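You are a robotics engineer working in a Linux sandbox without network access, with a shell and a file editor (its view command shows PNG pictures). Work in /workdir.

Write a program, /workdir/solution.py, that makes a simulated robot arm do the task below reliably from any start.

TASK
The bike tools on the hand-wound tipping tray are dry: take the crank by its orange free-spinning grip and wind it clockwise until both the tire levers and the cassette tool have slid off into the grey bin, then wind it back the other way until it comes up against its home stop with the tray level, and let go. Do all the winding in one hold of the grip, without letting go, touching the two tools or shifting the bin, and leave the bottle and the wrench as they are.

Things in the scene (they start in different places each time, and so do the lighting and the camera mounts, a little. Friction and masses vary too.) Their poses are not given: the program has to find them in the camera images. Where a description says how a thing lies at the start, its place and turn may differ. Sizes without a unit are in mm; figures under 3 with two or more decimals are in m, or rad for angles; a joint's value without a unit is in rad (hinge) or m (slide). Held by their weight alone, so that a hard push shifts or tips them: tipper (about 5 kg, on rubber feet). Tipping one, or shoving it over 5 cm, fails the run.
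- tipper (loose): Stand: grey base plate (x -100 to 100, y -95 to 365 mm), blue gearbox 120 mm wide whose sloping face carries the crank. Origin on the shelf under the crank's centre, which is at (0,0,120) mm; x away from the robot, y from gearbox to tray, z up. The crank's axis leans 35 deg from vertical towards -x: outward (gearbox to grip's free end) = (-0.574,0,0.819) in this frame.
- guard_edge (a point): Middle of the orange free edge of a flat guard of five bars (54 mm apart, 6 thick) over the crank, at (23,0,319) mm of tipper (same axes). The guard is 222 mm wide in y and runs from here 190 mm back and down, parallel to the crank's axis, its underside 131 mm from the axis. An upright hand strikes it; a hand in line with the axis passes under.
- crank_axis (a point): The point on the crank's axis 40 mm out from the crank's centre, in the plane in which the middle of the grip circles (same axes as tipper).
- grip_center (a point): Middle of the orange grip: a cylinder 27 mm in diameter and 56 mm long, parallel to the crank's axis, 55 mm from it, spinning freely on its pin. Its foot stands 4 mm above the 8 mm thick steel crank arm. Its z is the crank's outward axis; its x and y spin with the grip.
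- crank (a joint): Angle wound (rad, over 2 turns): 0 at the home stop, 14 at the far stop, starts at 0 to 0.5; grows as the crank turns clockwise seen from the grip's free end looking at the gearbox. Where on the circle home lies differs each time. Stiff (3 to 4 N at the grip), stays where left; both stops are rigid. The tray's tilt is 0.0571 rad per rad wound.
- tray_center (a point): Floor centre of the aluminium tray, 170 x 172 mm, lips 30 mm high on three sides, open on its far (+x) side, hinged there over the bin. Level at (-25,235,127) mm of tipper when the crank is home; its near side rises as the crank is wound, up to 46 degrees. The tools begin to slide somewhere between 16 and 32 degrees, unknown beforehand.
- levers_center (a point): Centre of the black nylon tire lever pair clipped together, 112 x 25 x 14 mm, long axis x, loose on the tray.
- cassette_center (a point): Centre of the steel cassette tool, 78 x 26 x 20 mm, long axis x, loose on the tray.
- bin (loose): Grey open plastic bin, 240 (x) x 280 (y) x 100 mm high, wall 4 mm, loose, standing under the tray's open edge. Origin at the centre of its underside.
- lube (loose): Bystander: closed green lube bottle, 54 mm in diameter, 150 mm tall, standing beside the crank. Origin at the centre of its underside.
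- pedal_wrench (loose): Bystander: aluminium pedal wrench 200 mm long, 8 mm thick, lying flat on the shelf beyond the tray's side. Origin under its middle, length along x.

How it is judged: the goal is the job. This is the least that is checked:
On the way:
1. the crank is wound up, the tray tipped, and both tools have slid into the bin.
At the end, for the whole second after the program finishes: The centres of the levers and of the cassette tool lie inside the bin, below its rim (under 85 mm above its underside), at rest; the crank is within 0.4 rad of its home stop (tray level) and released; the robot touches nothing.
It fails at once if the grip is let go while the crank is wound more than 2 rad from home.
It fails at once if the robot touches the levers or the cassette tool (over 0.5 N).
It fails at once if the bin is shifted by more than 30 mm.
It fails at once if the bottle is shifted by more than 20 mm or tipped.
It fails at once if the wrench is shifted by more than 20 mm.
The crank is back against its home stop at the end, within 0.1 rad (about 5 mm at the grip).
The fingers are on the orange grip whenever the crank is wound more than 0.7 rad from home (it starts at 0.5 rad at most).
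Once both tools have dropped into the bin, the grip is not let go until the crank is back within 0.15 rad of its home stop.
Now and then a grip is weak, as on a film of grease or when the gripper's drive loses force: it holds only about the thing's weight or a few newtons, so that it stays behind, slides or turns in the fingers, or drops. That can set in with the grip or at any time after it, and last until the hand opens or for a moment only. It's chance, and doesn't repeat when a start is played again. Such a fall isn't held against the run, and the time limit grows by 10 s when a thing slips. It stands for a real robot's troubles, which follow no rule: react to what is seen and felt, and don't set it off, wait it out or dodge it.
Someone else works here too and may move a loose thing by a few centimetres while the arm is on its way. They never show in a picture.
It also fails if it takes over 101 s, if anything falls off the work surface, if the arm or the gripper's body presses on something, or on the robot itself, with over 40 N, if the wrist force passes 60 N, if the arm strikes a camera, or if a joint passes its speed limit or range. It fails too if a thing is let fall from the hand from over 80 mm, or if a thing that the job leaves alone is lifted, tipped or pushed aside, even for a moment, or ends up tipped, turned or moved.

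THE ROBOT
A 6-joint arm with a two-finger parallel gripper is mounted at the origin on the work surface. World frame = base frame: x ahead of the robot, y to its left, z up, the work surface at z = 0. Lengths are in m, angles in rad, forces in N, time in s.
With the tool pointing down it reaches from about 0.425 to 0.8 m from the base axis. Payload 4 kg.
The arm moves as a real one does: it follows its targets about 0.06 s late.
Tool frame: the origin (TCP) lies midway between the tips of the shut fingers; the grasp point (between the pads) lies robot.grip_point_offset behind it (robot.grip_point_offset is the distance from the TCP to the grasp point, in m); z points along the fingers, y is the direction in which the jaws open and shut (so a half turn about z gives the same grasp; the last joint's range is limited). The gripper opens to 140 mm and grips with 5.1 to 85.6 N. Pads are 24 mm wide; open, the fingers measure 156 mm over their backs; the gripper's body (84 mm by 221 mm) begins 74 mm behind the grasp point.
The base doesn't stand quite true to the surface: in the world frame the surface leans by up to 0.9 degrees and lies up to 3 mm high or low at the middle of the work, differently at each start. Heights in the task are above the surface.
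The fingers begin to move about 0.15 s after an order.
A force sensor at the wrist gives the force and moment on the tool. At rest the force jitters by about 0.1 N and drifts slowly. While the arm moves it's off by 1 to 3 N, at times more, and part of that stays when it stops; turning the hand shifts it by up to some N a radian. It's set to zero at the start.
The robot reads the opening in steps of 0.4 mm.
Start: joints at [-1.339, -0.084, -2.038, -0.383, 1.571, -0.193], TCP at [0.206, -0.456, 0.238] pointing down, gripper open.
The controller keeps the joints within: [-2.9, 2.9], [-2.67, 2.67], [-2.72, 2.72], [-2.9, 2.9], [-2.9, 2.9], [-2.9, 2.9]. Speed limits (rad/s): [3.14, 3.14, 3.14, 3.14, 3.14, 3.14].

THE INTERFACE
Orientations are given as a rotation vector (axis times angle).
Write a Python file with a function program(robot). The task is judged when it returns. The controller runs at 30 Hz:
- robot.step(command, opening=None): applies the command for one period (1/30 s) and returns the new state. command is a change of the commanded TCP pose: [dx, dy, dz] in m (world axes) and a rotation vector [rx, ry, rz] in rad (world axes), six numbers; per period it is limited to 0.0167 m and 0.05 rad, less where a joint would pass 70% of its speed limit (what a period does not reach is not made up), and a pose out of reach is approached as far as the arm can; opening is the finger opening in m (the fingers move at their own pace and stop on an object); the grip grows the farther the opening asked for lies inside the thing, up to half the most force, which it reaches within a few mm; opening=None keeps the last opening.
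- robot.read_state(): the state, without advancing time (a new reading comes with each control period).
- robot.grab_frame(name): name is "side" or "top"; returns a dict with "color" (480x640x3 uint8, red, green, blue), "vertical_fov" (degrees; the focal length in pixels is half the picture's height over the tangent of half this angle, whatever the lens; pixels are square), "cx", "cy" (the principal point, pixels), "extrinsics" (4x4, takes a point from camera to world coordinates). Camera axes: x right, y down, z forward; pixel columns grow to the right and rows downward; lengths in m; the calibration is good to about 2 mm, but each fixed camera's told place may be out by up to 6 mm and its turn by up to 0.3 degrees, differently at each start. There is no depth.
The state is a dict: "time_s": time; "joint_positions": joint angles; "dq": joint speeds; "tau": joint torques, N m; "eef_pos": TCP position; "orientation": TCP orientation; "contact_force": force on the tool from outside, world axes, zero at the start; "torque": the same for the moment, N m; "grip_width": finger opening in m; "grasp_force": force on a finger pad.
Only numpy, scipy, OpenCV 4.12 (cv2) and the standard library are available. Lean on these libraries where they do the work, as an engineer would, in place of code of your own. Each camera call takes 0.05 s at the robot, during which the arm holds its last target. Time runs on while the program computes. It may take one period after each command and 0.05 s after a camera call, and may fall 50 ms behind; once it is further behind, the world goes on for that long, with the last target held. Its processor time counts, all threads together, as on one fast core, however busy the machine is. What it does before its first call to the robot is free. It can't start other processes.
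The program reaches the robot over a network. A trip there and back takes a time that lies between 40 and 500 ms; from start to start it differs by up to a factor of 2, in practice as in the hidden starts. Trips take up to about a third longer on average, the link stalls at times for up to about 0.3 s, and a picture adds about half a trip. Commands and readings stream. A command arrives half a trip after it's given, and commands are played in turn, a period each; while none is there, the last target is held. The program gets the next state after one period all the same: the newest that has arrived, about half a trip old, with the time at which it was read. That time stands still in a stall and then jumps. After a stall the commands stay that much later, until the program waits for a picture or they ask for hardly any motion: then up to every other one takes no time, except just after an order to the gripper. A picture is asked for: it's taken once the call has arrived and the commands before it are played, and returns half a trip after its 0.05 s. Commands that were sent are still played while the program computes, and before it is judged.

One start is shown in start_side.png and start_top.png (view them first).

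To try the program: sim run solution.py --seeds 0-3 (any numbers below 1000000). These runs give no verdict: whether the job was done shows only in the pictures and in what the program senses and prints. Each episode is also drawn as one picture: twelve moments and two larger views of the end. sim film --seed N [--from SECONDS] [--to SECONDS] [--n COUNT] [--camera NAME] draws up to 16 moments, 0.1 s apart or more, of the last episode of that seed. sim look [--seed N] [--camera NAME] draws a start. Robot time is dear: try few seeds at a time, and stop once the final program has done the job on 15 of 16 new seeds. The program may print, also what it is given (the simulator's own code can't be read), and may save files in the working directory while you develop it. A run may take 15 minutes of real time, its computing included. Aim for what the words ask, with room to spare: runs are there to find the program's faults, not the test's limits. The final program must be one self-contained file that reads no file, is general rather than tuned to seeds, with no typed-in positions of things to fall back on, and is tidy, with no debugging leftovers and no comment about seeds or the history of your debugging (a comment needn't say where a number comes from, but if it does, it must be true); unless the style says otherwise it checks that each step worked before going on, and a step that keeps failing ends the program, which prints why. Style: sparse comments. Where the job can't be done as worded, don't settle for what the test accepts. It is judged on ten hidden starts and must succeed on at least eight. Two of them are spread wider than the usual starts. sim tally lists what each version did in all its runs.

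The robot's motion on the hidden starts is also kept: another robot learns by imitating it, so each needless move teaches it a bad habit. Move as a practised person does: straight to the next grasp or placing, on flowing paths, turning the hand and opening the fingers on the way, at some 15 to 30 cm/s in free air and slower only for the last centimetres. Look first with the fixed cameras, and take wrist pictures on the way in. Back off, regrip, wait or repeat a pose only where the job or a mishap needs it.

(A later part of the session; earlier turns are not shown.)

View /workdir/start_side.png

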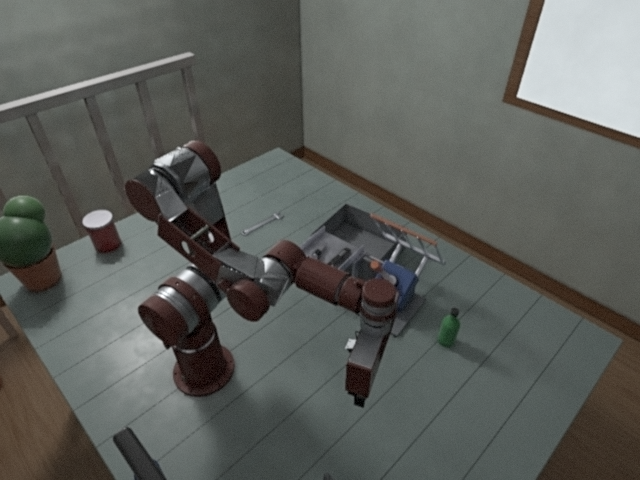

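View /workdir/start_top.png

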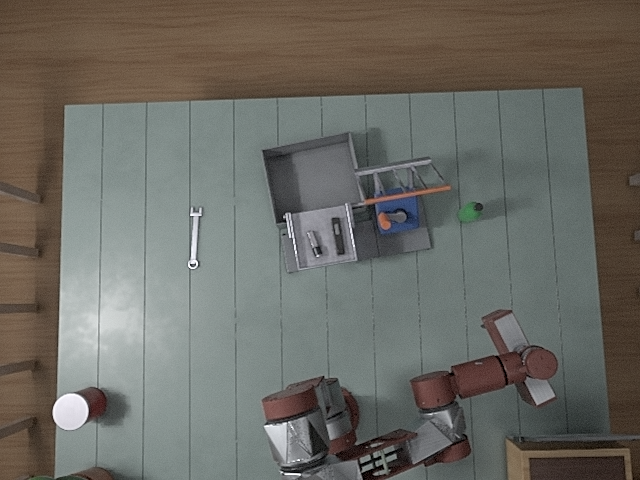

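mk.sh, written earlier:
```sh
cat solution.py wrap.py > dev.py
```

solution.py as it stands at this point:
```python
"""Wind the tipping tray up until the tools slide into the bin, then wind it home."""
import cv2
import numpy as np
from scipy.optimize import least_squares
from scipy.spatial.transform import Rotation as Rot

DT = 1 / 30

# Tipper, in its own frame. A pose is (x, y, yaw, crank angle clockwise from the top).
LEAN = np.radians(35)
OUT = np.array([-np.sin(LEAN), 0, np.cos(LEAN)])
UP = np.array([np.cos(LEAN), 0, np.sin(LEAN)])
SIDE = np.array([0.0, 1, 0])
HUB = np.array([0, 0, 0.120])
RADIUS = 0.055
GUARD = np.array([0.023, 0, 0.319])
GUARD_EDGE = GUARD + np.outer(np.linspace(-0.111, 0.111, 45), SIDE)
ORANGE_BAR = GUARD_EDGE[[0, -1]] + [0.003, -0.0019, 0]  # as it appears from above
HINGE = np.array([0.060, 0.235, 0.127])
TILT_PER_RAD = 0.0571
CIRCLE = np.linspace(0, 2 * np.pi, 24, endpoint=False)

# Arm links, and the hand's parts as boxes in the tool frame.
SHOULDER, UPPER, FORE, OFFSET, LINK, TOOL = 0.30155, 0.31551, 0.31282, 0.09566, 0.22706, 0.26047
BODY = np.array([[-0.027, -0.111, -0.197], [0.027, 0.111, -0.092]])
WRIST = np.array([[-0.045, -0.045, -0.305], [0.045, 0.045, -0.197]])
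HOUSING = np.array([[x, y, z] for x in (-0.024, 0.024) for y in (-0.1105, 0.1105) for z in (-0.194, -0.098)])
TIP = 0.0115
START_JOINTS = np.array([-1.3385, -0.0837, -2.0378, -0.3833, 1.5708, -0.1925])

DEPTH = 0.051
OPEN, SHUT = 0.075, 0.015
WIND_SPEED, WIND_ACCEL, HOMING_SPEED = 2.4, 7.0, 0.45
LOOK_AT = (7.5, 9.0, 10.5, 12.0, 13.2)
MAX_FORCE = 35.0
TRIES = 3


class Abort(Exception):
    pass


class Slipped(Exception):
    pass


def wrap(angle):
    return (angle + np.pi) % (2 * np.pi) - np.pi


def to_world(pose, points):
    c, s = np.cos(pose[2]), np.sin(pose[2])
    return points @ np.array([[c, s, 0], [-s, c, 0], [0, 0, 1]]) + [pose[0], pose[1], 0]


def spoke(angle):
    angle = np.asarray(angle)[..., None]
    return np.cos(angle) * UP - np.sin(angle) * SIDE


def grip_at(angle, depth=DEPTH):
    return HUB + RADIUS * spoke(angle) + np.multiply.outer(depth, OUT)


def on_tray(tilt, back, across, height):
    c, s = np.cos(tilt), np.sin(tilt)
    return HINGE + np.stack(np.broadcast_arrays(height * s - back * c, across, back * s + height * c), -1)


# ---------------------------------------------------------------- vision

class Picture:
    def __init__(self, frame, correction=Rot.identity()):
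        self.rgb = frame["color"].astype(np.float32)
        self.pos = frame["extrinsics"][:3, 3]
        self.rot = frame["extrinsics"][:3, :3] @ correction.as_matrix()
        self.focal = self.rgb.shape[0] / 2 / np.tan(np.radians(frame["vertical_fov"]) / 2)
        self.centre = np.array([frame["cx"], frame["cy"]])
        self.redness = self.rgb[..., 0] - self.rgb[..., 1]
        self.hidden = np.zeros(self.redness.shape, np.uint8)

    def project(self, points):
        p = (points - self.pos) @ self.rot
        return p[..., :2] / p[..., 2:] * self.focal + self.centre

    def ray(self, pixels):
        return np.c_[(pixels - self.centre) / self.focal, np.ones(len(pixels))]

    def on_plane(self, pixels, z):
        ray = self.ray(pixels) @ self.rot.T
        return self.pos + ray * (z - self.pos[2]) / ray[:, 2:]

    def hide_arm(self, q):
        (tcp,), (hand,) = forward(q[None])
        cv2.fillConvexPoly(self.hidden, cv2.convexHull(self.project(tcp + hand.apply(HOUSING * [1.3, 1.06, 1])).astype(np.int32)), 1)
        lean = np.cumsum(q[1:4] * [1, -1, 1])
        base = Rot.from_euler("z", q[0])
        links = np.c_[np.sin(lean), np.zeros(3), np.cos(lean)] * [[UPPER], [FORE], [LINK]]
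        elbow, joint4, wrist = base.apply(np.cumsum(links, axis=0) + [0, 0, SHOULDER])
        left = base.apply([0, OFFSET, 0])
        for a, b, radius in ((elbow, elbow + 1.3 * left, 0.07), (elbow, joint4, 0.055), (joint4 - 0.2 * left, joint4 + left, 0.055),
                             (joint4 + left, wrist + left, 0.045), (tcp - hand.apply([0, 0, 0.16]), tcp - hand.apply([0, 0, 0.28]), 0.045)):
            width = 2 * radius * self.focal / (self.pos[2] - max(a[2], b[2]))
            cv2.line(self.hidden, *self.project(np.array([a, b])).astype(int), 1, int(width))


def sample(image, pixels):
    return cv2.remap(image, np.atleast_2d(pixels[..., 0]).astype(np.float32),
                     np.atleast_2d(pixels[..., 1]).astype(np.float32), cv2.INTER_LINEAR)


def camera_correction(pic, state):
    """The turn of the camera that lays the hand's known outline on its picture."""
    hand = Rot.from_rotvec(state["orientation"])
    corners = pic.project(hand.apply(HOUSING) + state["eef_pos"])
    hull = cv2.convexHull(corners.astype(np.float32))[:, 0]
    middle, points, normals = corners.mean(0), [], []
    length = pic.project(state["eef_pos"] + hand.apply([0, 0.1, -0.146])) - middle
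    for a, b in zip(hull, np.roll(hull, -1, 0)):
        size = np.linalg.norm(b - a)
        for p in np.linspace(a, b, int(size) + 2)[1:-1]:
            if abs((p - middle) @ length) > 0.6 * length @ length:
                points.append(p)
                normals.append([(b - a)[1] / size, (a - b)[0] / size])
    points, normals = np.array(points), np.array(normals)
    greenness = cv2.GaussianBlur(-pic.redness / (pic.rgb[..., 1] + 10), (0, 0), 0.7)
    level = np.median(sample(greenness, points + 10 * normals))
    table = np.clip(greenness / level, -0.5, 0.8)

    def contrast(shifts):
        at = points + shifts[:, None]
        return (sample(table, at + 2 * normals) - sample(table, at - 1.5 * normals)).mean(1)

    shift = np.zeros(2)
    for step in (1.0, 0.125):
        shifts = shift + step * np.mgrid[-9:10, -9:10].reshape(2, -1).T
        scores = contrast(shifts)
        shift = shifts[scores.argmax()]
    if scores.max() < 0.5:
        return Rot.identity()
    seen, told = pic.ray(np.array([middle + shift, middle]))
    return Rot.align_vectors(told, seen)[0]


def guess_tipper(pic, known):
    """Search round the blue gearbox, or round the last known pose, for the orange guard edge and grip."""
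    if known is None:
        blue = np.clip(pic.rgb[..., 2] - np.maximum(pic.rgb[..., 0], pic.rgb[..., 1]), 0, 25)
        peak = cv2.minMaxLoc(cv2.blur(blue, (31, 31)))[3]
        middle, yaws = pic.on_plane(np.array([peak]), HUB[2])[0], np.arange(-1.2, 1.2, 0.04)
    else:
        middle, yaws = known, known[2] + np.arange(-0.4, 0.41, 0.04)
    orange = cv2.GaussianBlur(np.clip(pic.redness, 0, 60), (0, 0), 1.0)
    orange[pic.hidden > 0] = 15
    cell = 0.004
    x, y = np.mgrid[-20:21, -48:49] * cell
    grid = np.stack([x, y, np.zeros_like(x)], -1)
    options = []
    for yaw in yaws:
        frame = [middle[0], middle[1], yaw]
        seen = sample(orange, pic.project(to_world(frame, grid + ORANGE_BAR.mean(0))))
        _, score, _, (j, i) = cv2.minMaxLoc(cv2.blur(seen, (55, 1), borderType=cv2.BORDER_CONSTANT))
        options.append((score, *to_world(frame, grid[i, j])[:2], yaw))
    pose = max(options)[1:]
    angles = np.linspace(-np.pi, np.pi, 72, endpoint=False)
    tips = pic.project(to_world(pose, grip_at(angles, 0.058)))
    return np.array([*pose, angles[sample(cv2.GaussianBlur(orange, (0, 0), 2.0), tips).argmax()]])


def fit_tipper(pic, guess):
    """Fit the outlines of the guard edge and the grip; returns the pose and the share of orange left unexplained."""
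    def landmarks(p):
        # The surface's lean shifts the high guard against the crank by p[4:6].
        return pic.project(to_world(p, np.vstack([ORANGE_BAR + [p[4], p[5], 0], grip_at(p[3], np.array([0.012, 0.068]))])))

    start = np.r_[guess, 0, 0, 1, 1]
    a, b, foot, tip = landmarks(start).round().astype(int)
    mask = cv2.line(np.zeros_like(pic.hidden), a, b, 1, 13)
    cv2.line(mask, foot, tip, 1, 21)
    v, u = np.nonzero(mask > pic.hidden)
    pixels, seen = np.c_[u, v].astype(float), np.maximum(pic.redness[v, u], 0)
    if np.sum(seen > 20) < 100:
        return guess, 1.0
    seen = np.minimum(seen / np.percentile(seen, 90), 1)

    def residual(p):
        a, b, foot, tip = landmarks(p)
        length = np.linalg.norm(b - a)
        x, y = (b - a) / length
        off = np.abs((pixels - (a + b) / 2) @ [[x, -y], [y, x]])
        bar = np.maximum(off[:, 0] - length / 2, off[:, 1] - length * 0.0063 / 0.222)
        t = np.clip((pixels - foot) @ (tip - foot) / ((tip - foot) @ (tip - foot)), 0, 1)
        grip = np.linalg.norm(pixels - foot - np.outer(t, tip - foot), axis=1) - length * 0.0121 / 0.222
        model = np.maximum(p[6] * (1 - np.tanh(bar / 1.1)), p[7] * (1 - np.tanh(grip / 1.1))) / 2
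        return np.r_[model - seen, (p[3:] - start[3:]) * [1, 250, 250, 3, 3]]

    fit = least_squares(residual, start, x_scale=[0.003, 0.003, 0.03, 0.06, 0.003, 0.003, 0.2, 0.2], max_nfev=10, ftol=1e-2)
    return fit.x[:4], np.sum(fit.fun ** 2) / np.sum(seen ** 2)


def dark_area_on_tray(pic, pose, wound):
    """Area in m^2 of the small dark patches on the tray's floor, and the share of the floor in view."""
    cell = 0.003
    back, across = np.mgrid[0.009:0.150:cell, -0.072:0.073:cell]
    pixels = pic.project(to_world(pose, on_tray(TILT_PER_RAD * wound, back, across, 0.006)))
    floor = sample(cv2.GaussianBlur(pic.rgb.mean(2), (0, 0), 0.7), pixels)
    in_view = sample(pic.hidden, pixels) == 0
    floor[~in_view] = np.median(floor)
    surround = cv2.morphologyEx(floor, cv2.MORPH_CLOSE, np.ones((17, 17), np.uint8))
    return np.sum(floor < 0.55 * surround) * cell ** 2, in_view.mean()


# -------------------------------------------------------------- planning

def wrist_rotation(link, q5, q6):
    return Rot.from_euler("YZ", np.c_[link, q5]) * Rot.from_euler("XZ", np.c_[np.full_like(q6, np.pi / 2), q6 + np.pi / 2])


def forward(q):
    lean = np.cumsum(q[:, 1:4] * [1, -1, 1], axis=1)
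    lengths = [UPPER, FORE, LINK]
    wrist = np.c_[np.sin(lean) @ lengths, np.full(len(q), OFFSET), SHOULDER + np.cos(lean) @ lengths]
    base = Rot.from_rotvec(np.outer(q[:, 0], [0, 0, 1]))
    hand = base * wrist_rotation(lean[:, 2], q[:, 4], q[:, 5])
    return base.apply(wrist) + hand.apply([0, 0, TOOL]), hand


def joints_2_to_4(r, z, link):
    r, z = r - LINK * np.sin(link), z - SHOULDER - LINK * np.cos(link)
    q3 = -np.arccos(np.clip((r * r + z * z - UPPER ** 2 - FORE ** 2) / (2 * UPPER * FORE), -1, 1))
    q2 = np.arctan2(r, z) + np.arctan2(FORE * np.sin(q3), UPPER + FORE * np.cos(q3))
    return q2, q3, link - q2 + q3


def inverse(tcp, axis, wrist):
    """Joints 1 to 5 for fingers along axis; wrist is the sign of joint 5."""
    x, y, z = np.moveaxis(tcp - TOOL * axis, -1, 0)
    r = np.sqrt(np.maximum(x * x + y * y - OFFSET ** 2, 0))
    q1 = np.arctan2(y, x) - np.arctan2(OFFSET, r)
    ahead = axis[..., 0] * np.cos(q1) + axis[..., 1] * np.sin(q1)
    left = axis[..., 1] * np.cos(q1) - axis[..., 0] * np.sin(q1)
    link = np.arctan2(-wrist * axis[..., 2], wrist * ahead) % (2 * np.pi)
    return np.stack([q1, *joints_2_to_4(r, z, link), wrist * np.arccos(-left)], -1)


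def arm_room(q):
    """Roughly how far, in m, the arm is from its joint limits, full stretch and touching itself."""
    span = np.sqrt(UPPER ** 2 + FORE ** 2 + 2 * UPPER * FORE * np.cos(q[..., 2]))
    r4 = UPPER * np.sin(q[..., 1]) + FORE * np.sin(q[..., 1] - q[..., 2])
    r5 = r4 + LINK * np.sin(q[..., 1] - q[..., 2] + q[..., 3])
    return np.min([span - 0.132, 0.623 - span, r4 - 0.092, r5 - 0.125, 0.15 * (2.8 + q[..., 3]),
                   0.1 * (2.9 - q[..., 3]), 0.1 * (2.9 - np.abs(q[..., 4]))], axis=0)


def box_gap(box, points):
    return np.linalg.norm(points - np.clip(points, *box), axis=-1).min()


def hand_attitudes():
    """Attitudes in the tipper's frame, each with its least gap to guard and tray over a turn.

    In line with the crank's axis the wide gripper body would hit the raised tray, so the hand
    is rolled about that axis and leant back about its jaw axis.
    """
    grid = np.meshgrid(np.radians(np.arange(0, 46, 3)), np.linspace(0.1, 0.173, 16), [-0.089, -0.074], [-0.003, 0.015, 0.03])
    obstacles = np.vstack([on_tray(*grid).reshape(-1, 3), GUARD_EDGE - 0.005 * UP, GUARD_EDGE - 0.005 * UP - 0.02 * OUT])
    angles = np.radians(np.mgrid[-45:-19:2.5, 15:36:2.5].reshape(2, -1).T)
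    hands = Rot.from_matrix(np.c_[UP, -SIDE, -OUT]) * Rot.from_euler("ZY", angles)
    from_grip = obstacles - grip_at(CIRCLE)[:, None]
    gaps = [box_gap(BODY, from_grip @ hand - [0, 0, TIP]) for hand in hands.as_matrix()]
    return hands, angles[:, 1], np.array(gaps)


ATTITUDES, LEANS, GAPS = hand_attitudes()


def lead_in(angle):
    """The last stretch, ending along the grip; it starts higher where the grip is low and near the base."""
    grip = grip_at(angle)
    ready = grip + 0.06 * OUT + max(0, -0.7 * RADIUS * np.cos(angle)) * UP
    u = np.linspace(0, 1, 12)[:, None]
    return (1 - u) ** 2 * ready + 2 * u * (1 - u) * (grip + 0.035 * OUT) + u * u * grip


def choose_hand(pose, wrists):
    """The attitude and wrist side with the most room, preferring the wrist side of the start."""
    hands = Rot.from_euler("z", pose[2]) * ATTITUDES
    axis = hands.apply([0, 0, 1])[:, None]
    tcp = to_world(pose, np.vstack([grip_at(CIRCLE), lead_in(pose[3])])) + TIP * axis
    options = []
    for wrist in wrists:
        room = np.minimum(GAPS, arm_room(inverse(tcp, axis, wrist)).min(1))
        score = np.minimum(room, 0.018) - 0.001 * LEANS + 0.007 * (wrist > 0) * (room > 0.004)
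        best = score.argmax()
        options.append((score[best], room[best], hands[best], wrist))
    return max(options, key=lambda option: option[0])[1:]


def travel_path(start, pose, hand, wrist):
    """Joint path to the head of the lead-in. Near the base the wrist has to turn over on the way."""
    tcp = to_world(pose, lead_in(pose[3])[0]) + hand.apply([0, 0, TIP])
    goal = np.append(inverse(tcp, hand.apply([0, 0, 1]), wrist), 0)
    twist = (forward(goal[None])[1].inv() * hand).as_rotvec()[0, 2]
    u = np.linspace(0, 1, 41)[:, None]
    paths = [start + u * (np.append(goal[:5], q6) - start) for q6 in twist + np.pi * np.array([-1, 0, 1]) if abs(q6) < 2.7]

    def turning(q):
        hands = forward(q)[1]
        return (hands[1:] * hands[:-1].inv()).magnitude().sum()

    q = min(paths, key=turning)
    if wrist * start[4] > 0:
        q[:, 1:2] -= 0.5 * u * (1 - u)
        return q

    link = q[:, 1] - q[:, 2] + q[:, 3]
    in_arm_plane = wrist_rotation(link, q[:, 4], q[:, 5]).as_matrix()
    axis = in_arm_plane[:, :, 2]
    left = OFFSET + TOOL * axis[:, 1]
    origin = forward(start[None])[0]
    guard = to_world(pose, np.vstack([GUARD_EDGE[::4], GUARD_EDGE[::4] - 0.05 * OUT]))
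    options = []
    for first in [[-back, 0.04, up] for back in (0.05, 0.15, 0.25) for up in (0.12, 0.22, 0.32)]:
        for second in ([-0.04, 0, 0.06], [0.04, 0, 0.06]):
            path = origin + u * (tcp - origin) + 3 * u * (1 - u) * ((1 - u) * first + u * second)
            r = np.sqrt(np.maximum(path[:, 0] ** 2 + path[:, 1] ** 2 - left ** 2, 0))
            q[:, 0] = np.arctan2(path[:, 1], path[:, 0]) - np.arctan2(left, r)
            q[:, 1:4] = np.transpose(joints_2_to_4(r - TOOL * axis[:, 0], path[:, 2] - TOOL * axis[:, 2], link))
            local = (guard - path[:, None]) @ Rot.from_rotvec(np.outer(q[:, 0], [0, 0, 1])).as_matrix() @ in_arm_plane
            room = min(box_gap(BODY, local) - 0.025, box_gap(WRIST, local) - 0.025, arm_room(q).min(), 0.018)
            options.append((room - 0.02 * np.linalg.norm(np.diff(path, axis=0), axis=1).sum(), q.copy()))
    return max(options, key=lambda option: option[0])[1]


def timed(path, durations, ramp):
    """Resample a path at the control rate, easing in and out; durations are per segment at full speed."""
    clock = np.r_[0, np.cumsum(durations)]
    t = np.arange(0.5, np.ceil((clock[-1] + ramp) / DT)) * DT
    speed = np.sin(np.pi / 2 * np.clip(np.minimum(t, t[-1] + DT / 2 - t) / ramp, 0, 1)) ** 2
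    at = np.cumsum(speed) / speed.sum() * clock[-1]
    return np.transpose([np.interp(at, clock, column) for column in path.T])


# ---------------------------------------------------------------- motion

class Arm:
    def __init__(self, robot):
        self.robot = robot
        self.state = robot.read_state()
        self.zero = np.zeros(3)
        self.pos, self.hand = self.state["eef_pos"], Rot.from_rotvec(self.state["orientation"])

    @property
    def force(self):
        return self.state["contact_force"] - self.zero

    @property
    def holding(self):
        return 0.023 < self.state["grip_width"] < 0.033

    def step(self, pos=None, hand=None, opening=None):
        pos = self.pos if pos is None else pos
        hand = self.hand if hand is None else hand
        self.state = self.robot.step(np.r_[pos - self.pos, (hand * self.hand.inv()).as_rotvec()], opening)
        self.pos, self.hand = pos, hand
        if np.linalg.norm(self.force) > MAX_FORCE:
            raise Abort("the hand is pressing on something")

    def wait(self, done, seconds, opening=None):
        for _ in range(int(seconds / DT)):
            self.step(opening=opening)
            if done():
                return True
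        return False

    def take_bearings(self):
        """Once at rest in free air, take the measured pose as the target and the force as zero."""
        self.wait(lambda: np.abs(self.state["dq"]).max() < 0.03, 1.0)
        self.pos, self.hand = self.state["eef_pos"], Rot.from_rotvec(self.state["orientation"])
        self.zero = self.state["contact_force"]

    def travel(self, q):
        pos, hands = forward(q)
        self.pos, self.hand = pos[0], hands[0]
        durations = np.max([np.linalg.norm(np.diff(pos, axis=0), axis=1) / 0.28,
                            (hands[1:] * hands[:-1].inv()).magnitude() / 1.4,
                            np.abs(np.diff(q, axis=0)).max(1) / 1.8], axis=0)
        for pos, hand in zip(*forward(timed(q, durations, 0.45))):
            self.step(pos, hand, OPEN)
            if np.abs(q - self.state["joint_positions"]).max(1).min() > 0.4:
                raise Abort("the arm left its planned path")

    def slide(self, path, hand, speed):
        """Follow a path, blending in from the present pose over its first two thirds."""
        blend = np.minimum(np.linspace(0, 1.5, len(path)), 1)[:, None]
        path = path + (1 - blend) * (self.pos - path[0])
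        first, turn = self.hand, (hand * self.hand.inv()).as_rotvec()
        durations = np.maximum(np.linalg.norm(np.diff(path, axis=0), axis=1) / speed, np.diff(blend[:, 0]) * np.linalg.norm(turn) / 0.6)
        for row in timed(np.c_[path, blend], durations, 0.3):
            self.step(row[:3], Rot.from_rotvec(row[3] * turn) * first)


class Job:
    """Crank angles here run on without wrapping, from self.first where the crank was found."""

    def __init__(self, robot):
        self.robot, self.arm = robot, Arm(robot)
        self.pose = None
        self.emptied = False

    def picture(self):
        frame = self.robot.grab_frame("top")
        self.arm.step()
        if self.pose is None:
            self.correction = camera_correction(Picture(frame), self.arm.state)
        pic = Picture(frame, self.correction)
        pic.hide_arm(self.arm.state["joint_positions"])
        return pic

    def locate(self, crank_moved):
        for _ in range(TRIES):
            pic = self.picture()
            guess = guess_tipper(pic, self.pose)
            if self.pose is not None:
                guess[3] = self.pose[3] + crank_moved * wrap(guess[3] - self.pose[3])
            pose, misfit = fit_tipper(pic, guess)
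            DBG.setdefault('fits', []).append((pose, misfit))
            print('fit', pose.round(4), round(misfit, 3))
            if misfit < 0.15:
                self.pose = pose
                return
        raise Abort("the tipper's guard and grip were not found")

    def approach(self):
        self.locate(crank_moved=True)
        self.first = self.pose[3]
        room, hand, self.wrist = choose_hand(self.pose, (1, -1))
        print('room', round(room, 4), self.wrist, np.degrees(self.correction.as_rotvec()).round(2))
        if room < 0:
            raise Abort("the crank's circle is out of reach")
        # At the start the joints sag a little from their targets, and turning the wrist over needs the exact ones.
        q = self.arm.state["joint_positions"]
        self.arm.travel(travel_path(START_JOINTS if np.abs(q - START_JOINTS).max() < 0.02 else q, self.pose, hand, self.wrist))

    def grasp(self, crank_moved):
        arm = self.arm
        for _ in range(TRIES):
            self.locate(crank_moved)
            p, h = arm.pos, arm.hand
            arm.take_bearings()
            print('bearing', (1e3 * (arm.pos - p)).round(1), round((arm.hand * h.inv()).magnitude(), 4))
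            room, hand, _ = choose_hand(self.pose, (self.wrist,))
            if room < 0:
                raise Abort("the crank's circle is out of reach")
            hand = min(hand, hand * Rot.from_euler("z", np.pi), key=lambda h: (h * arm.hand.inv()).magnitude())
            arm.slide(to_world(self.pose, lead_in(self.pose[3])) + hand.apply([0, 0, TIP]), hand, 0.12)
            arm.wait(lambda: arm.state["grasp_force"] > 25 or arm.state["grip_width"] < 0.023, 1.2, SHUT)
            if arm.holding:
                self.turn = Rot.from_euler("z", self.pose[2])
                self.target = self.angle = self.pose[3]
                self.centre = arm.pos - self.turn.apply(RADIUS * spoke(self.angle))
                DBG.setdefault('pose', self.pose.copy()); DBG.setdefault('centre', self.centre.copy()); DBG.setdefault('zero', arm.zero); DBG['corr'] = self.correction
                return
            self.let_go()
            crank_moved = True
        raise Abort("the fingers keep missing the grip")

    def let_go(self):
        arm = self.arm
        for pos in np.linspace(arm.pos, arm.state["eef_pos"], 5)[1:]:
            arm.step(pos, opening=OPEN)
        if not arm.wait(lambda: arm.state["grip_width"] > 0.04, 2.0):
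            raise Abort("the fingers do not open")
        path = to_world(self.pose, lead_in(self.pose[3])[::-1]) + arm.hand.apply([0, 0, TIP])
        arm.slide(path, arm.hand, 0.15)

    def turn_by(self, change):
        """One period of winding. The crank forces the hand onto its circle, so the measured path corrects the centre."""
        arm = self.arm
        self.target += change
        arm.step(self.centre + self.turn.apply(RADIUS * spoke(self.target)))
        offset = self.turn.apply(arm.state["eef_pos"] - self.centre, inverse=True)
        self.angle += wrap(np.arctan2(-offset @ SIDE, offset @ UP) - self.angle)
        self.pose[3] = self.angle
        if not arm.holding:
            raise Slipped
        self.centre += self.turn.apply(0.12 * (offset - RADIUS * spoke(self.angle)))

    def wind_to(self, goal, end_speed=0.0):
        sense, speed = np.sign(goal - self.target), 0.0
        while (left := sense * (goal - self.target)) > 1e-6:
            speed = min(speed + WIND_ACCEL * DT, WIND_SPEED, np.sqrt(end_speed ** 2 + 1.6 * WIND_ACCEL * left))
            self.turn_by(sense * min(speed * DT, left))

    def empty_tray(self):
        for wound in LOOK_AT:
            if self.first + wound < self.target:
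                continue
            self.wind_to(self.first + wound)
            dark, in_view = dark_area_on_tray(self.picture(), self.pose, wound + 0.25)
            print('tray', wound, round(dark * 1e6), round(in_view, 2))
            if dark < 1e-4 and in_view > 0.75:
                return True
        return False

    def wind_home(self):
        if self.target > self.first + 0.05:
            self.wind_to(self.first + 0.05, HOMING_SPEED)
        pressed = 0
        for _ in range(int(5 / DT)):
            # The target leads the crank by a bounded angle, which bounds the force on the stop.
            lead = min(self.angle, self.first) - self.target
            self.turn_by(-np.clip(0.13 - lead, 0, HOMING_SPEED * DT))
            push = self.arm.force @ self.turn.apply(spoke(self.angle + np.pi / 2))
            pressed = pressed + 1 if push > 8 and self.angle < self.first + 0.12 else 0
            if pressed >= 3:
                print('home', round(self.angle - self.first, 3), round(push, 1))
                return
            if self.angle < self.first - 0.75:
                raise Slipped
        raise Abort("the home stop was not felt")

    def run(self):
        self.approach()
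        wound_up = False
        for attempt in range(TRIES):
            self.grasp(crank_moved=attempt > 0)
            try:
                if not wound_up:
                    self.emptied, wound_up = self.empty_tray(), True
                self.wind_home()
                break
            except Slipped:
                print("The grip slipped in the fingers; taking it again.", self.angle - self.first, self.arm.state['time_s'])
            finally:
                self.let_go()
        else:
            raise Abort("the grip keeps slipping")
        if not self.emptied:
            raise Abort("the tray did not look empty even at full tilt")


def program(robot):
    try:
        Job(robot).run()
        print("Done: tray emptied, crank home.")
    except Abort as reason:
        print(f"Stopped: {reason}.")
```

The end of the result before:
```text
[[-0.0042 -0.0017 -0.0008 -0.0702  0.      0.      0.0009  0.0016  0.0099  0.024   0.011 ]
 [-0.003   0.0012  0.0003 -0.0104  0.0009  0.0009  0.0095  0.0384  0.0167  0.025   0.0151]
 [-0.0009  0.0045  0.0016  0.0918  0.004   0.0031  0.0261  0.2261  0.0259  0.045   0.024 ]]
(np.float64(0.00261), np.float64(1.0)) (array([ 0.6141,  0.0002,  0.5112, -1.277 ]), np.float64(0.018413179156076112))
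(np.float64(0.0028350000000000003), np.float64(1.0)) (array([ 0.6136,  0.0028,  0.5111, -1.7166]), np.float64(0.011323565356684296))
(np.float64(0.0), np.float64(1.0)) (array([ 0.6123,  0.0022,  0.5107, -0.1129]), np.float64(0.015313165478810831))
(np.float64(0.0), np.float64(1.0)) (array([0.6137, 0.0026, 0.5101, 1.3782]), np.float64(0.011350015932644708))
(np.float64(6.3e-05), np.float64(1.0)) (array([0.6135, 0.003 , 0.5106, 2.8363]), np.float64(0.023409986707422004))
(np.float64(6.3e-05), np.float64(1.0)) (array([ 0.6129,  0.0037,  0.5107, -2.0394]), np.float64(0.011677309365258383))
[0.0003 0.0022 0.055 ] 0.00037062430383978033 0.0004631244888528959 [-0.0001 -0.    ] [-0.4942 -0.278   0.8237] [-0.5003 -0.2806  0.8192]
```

```bash
cd /workdir; sh mk.sh; sim run dev.py --seeds 0; sim run dev.py --seeds 2-4
```

```text
seed 0: ran (20.3 s)
  peaks (forces smoothed over 0.04 s; joint_speed as a share of its limit): {'wrist_N': 18.44, 'joint_speed': 0.47}
  printed:
    fit [ 0.4916 -0.135  -0.2635 -0.8301] 0.022
    room 0.018 -1 [-0.02  0.05 -0.  ]
    fit [ 0.4917 -0.1349 -0.2637 -0.8301] 0.022
    bearing [ 0.1  0.1 -0.2] 0.0011
    tray 7.5 2637 1.0
    tray 9.0 198 1.0
    tray 10.5 0 1.0
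    home -0.502 11.7
    Done: tray emptied, crank home.
    tag 334546
seed 0 drawn, picture: /workdir/pics/film_7_0.png
1 run
seed 2: ran (17.27 s, 0.05 s of it while the program computed)
  peaks (forces smoothed over 0.04 s; joint_speed as a share of its limit): {'wrist_N': 17.88, 'joint_speed': 0.51}
  printed:
    fit [ 0.4597 -0.2641 -0.1246 -2.6264] 0.014
    room 0.0137 -1 [-0.17  0.01  0.05]
    fit [ 0.4598 -0.2639 -0.1249 -2.6261] 0.014
    bearing [ 0.3 -0.9 -0.7] 0.0042
    tray 7.5 0 1.0
    home -0.365 12.2
    Done: tray emptied, crank home.
    tag 323545
seed 3: ran (13.94 s)
  peaks (forces smoothed over 0.04 s; joint_speed as a share of its limit): {'wrist_N': 19.09, 'joint_speed': 0.33}
  printed:
    fit [ 0.5648 -0.237   0.1883 -0.0395] 0.014
    room 0.018 1 [ 0.08 -0.22  0.02]
    fit [ 0.5647 -0.2368  0.1889 -0.0351] 0.015
    bearing [-0.2  0.2 -0.9] 0.0022
    tray 7.5 0 1.0
    home -0.101 12.8
    Done: tray emptied, crank home.
    tag 315760
seed 4: ran (18.35 s)
  peaks (forces smoothed over 0.04 s; joint_speed as a share of its limit): {'wrist_N': 19.68, 'joint_speed': 0.48}
  printed:
    fit [ 0.5446 -0.1468 -0.1856  1.0718] 0.025
    room 0.018 -1 [ 0.31  0.08 -0.13]
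    fit [ 0.5446 -0.1469 -0.1858  1.073 ] 0.025
    bearing [ 0.3 -0.4  0.2] 0.0019
    tray 7.5 1341 1.0
    tray 9.0 0 1.0
    home -0.372 12.1
    Done: tray emptied, crank home.
    tag 332652
seed 2 drawn, picture: /workdir/pics/film_10_2.png
seed 3 drawn, picture: /workdir/pics/film_10_3.png
seed 4 drawn, picture: /workdir/pics/film_10_4.png
3 run
```

```bash
cd /workdir; python pl.py 334546,323545,315760,332652
```

View /workdir/z.png

View /workdir/pics/film_7_0.png

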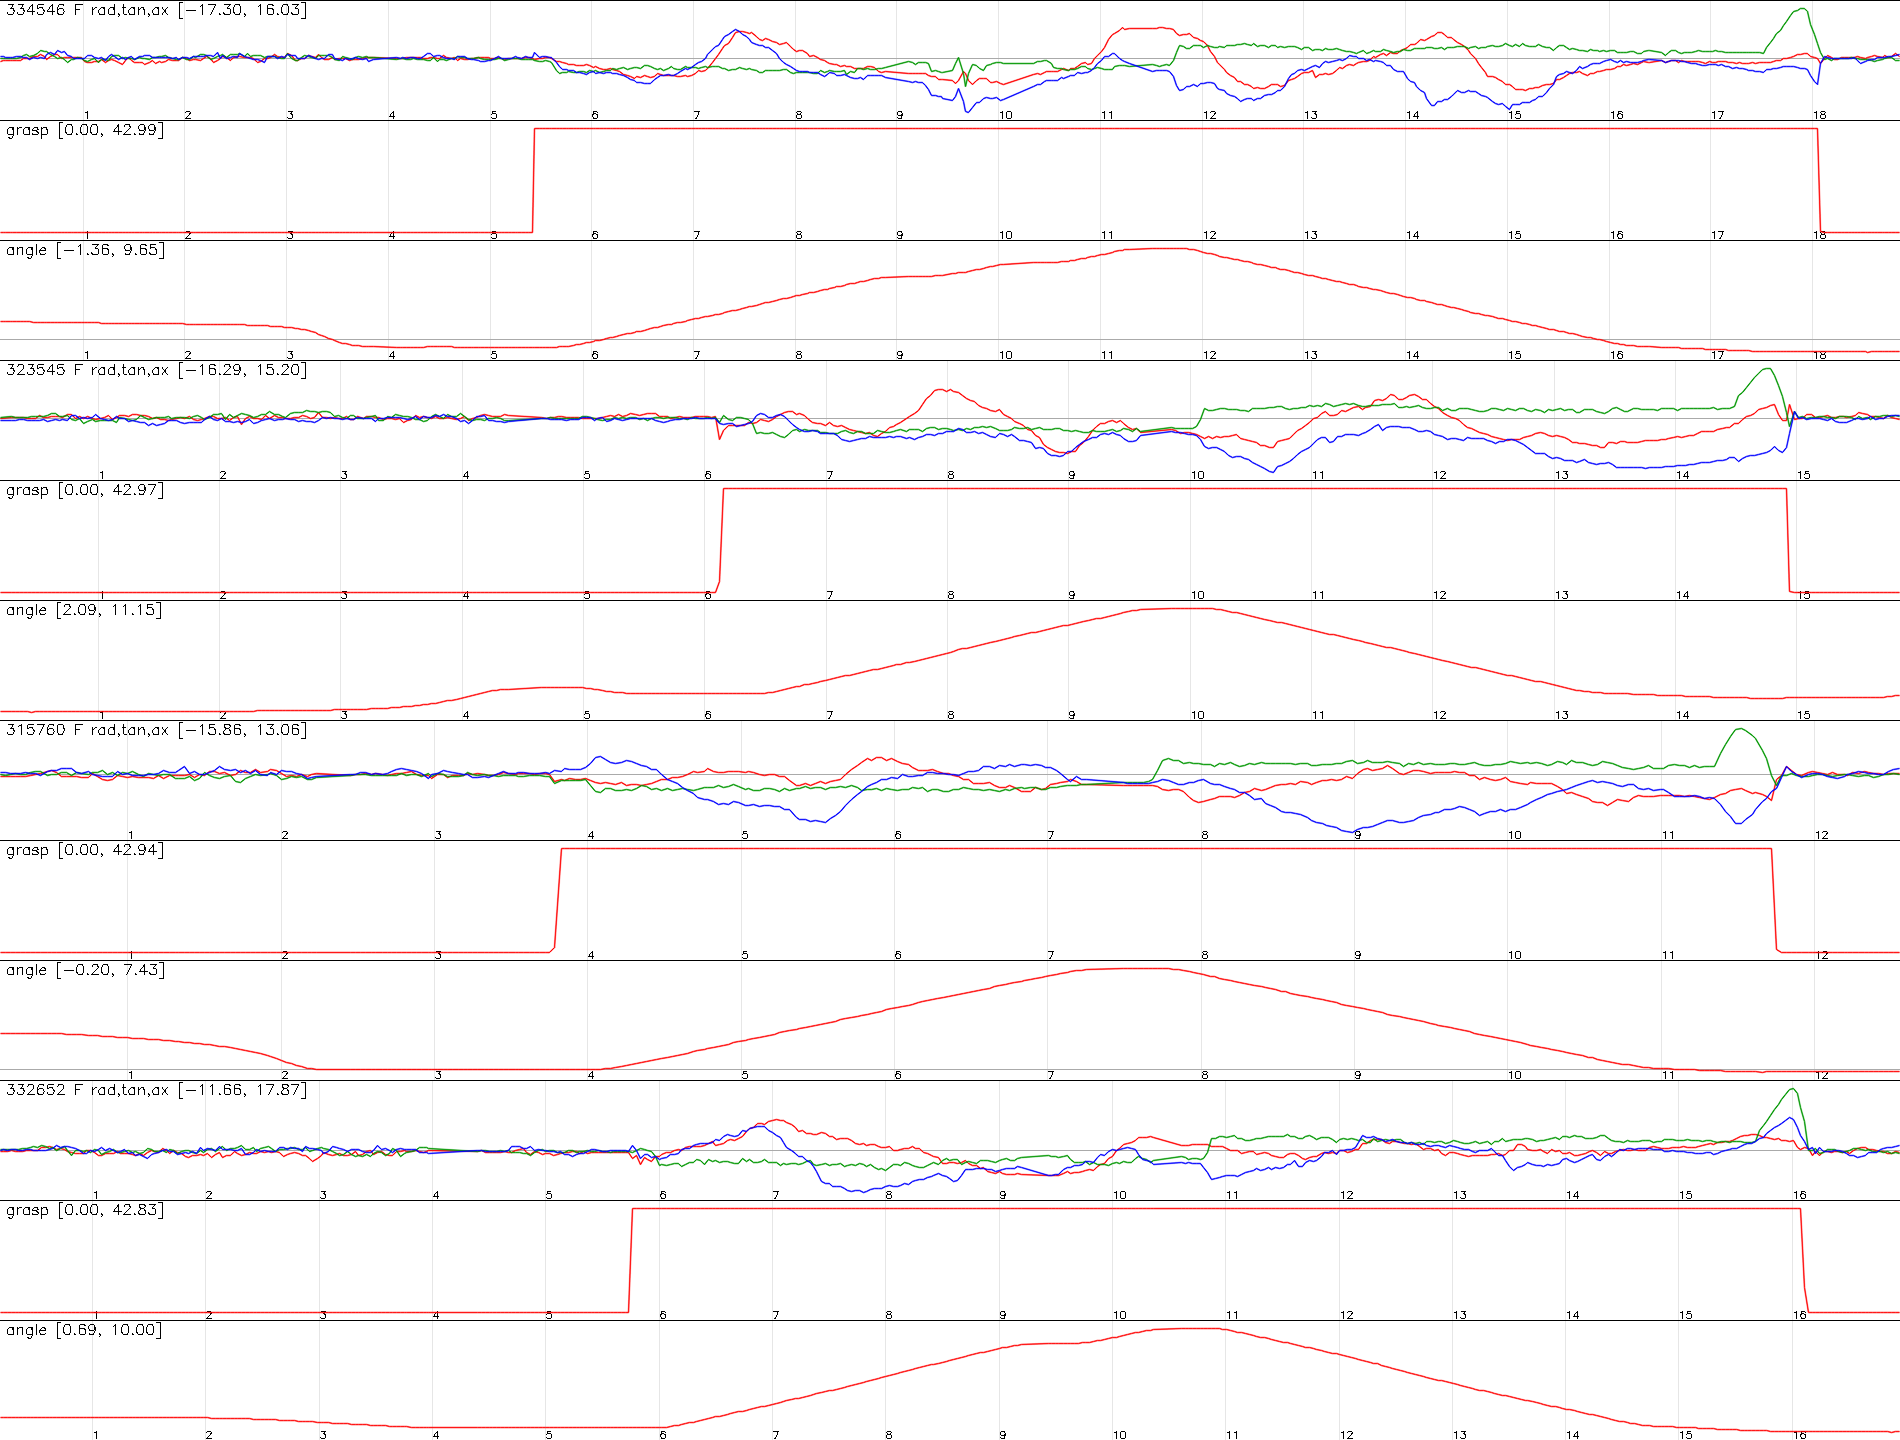

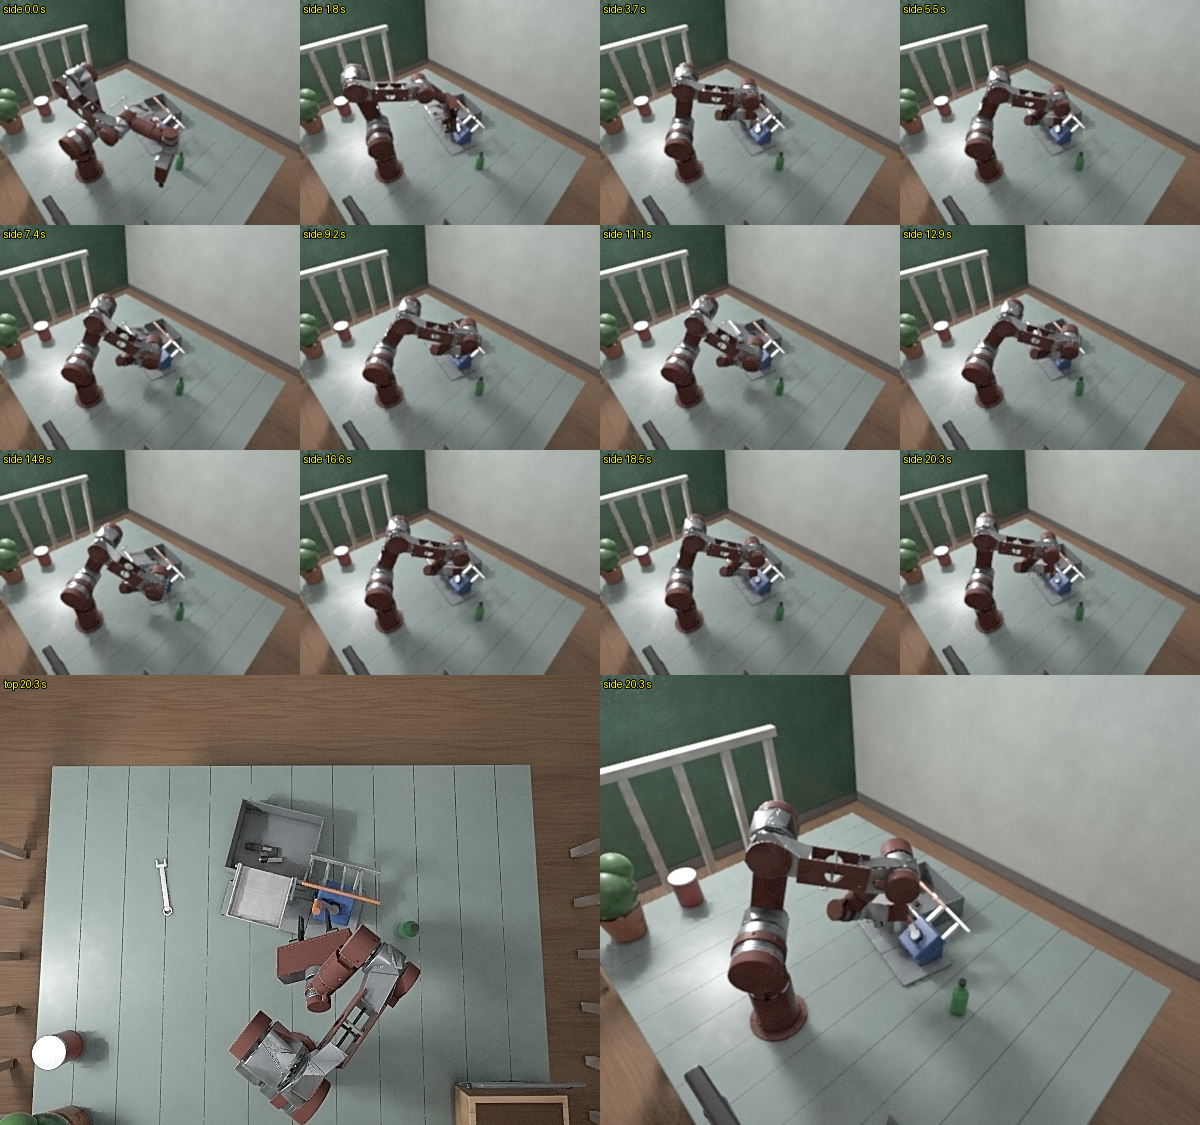

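```bash
cd /workdir; python - <<'E'
s=open('solution.py').read()
a=s.index("    def turn_by");b=s.index("    def wind_to")
s=s[:a]+'''    def turn_by(self, change):
        """One period of winding. The crank forces the hand onto its circle, so the measured path corrects the centre."""
        arm, last_read = self.arm, self.arm.state["time_s"]
        self.target += change
        arm.step(self.centre + self.turn.apply(RADIUS * spoke(self.target)))
        if not arm.holding:
            raise Slipped
        offset, force = self.turn.apply([arm.state["eef_pos"] - self.centre, arm.force], inverse=True)
        self.angle += wrap(np.arctan2(-offset @ SIDE, offset @ UP) - self.angle)
        self.pose[3] = self.angle
        if arm.state["time_s"] > last_read:
            radial = spoke(self.angle)
            outward = 0.07 * (offset @ radial - RADIUS) + 5e-6 * force @ radial
            self.centre += self.turn.apply(outward * radial + 1.2e-5 * (force @ OUT) * OUT)

'''+s[b:]
open('solution.py','w').write(s)
E
sh mk.sh; sim run dev.py --seeds 5-10 | tee out.txt; python pl.py $(grep -oP 'tag \K\d+' out.txt | tr '\n' ,)
```

View /workdir/z.png

```text
seed 5: ran (22.5 s, 0.05 s of it while the program computed)
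  peaks (forces smoothed over 0.04 s; joint_speed as a share of its limit): {'wrist_N': 17.15, 'joint_speed': 0.47}
  printed:
    fit [ 0.5446 -0.0158 -0.1927  2.4277] 0.021
    room 0.018 -1 [ 0.15  0.07 -0.07]
    fit [ 0.5453 -0.0155 -0.1935  2.4183] 0.02
    bearing [-0.2  0.5 -0.3] 0.0008
    tray 7.5 3420 1.0
    tray 9.0 2565 1.0
    tray 10.5 135 1.0
    tray 12.0 54 1.0
    home -0.534 11.5
    Done: tray emptied, crank home.
    tag 327025
seed 6: ran (16.22 s)
  peaks (forces smoothed over 0.04 s; joint_speed as a share of its limit): {'wrist_N': 18.82, 'joint_speed': 0.46}
  printed:
    fit [ 0.554  -0.0771  0.0157 -0.3444] 0.018
    room 0.018 -1 [ 0.1  -0.27  0.03]
    fit [ 0.5542 -0.0771  0.0152 -0.3421] 0.019
    bearing [ 0.9 -1.3 -0.1] 0.0038
    tray 7.5 0 1.0
    home -0.131 10.6
    Done: tray emptied, crank home.
    tag 371797
seed 7: ran (20.21 s, 0.08 s of it while the program computed)
  peaks (forces smoothed over 0.04 s; joint_speed as a share of its limit): {'wrist_N': 17.08, 'joint_speed': 0.53}
  printed:
    fit [ 0.4546 -0.1535 -0.1764  0.4672] 0.015
    room 0.018 -1 [ 0.07 -0.1  -0.  ]
    fit [ 0.4545 -0.1535 -0.1768  0.4696] 0.016
    bearing [ 0.1 -0.2 -0.5] 0.0017
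    tray 7.5 2637 1.0
    tray 9.0 1224 1.0
    tray 10.5 0 1.0
    home -0.221 11.1
    Done: tray emptied, crank home.
    tag 301601
seed 8: ran (20.39 s)
  peaks (forces smoothed over 0.04 s; joint_speed as a share of its limit): {'wrist_N': 18.43, 'joint_speed': 0.48}
  printed:
    fit [ 0.5236 -0.0245  0.0243  2.5181] 0.023
    room 0.018 -1 [ 0.13 -0.12 -0.01]
    fit [ 0.5245 -0.0241  0.0258  2.5298] 0.023
    bearing [ 0.5 -1.  -0.6] 0.0025
    tray 7.5 2466 1.0
    tray 9.0 378 1.0
    tray 10.5 18 1.0
    home -0.28 15.4
    Done: tray emptied, crank home.
    tag 357387
seed 9: ran (20.1 s)
  peaks (forces smoothed over 0.04 s; joint_speed as a share of its limit): {'wrist_N': 25.31, 'joint_speed': 0.49}
  printed:
    fit [ 0.4879 -0.2267 -0.0434  2.0185] 0.019
    room 0.0137 -1 [-0.16  0.13  0.03]
    fit [ 0.4877 -0.2266 -0.0435  2.0152] 0.024
    bearing [ 0.1 -0.8 -1.2] 0.0038
    tray 7.5 3366 1.0
    tray 9.0 2214 1.0
    tray 10.5 54 1.0
    home -0.293 15.3
    Done: tray emptied, crank home.
    tag 344121
seed 10: ran (18.21 s)
  peaks (forces smoothed over 0.04 s; joint_speed as a share of its limit): {'wrist_N': 17.63, 'joint_speed': 0.44}
  printed:
    fit [ 0.5119 -0.2307 -0.604  -1.6424] 0.019
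    room 0.018 -1 [ 0.15  0.04 -0.06]
    fit [ 0.512  -0.2306 -0.6038 -1.6354] 0.02
    bearing [ 0.8 -0.8  0.2] 0.0023
    tray 7.5 216 1.0
    tray 9.0 0 1.0
    home -0.427 11.2
    Done: tray emptied, crank home.
    tag 370819
seed 5 drawn, picture: /workdir/pics/film_16_5.png
seed 6 drawn, picture: /workdir/pics/film_16_6.png
seed 7 drawn, picture: /workdir/pics/film_16_7.png
seed 8 drawn, picture: /workdir/pics/film_16_8.png
seed 9 drawn, picture: /workdir/pics/film_16_9.png
seed 10 drawn, picture: /workdir/pics/film_16_10.png
6 run
```

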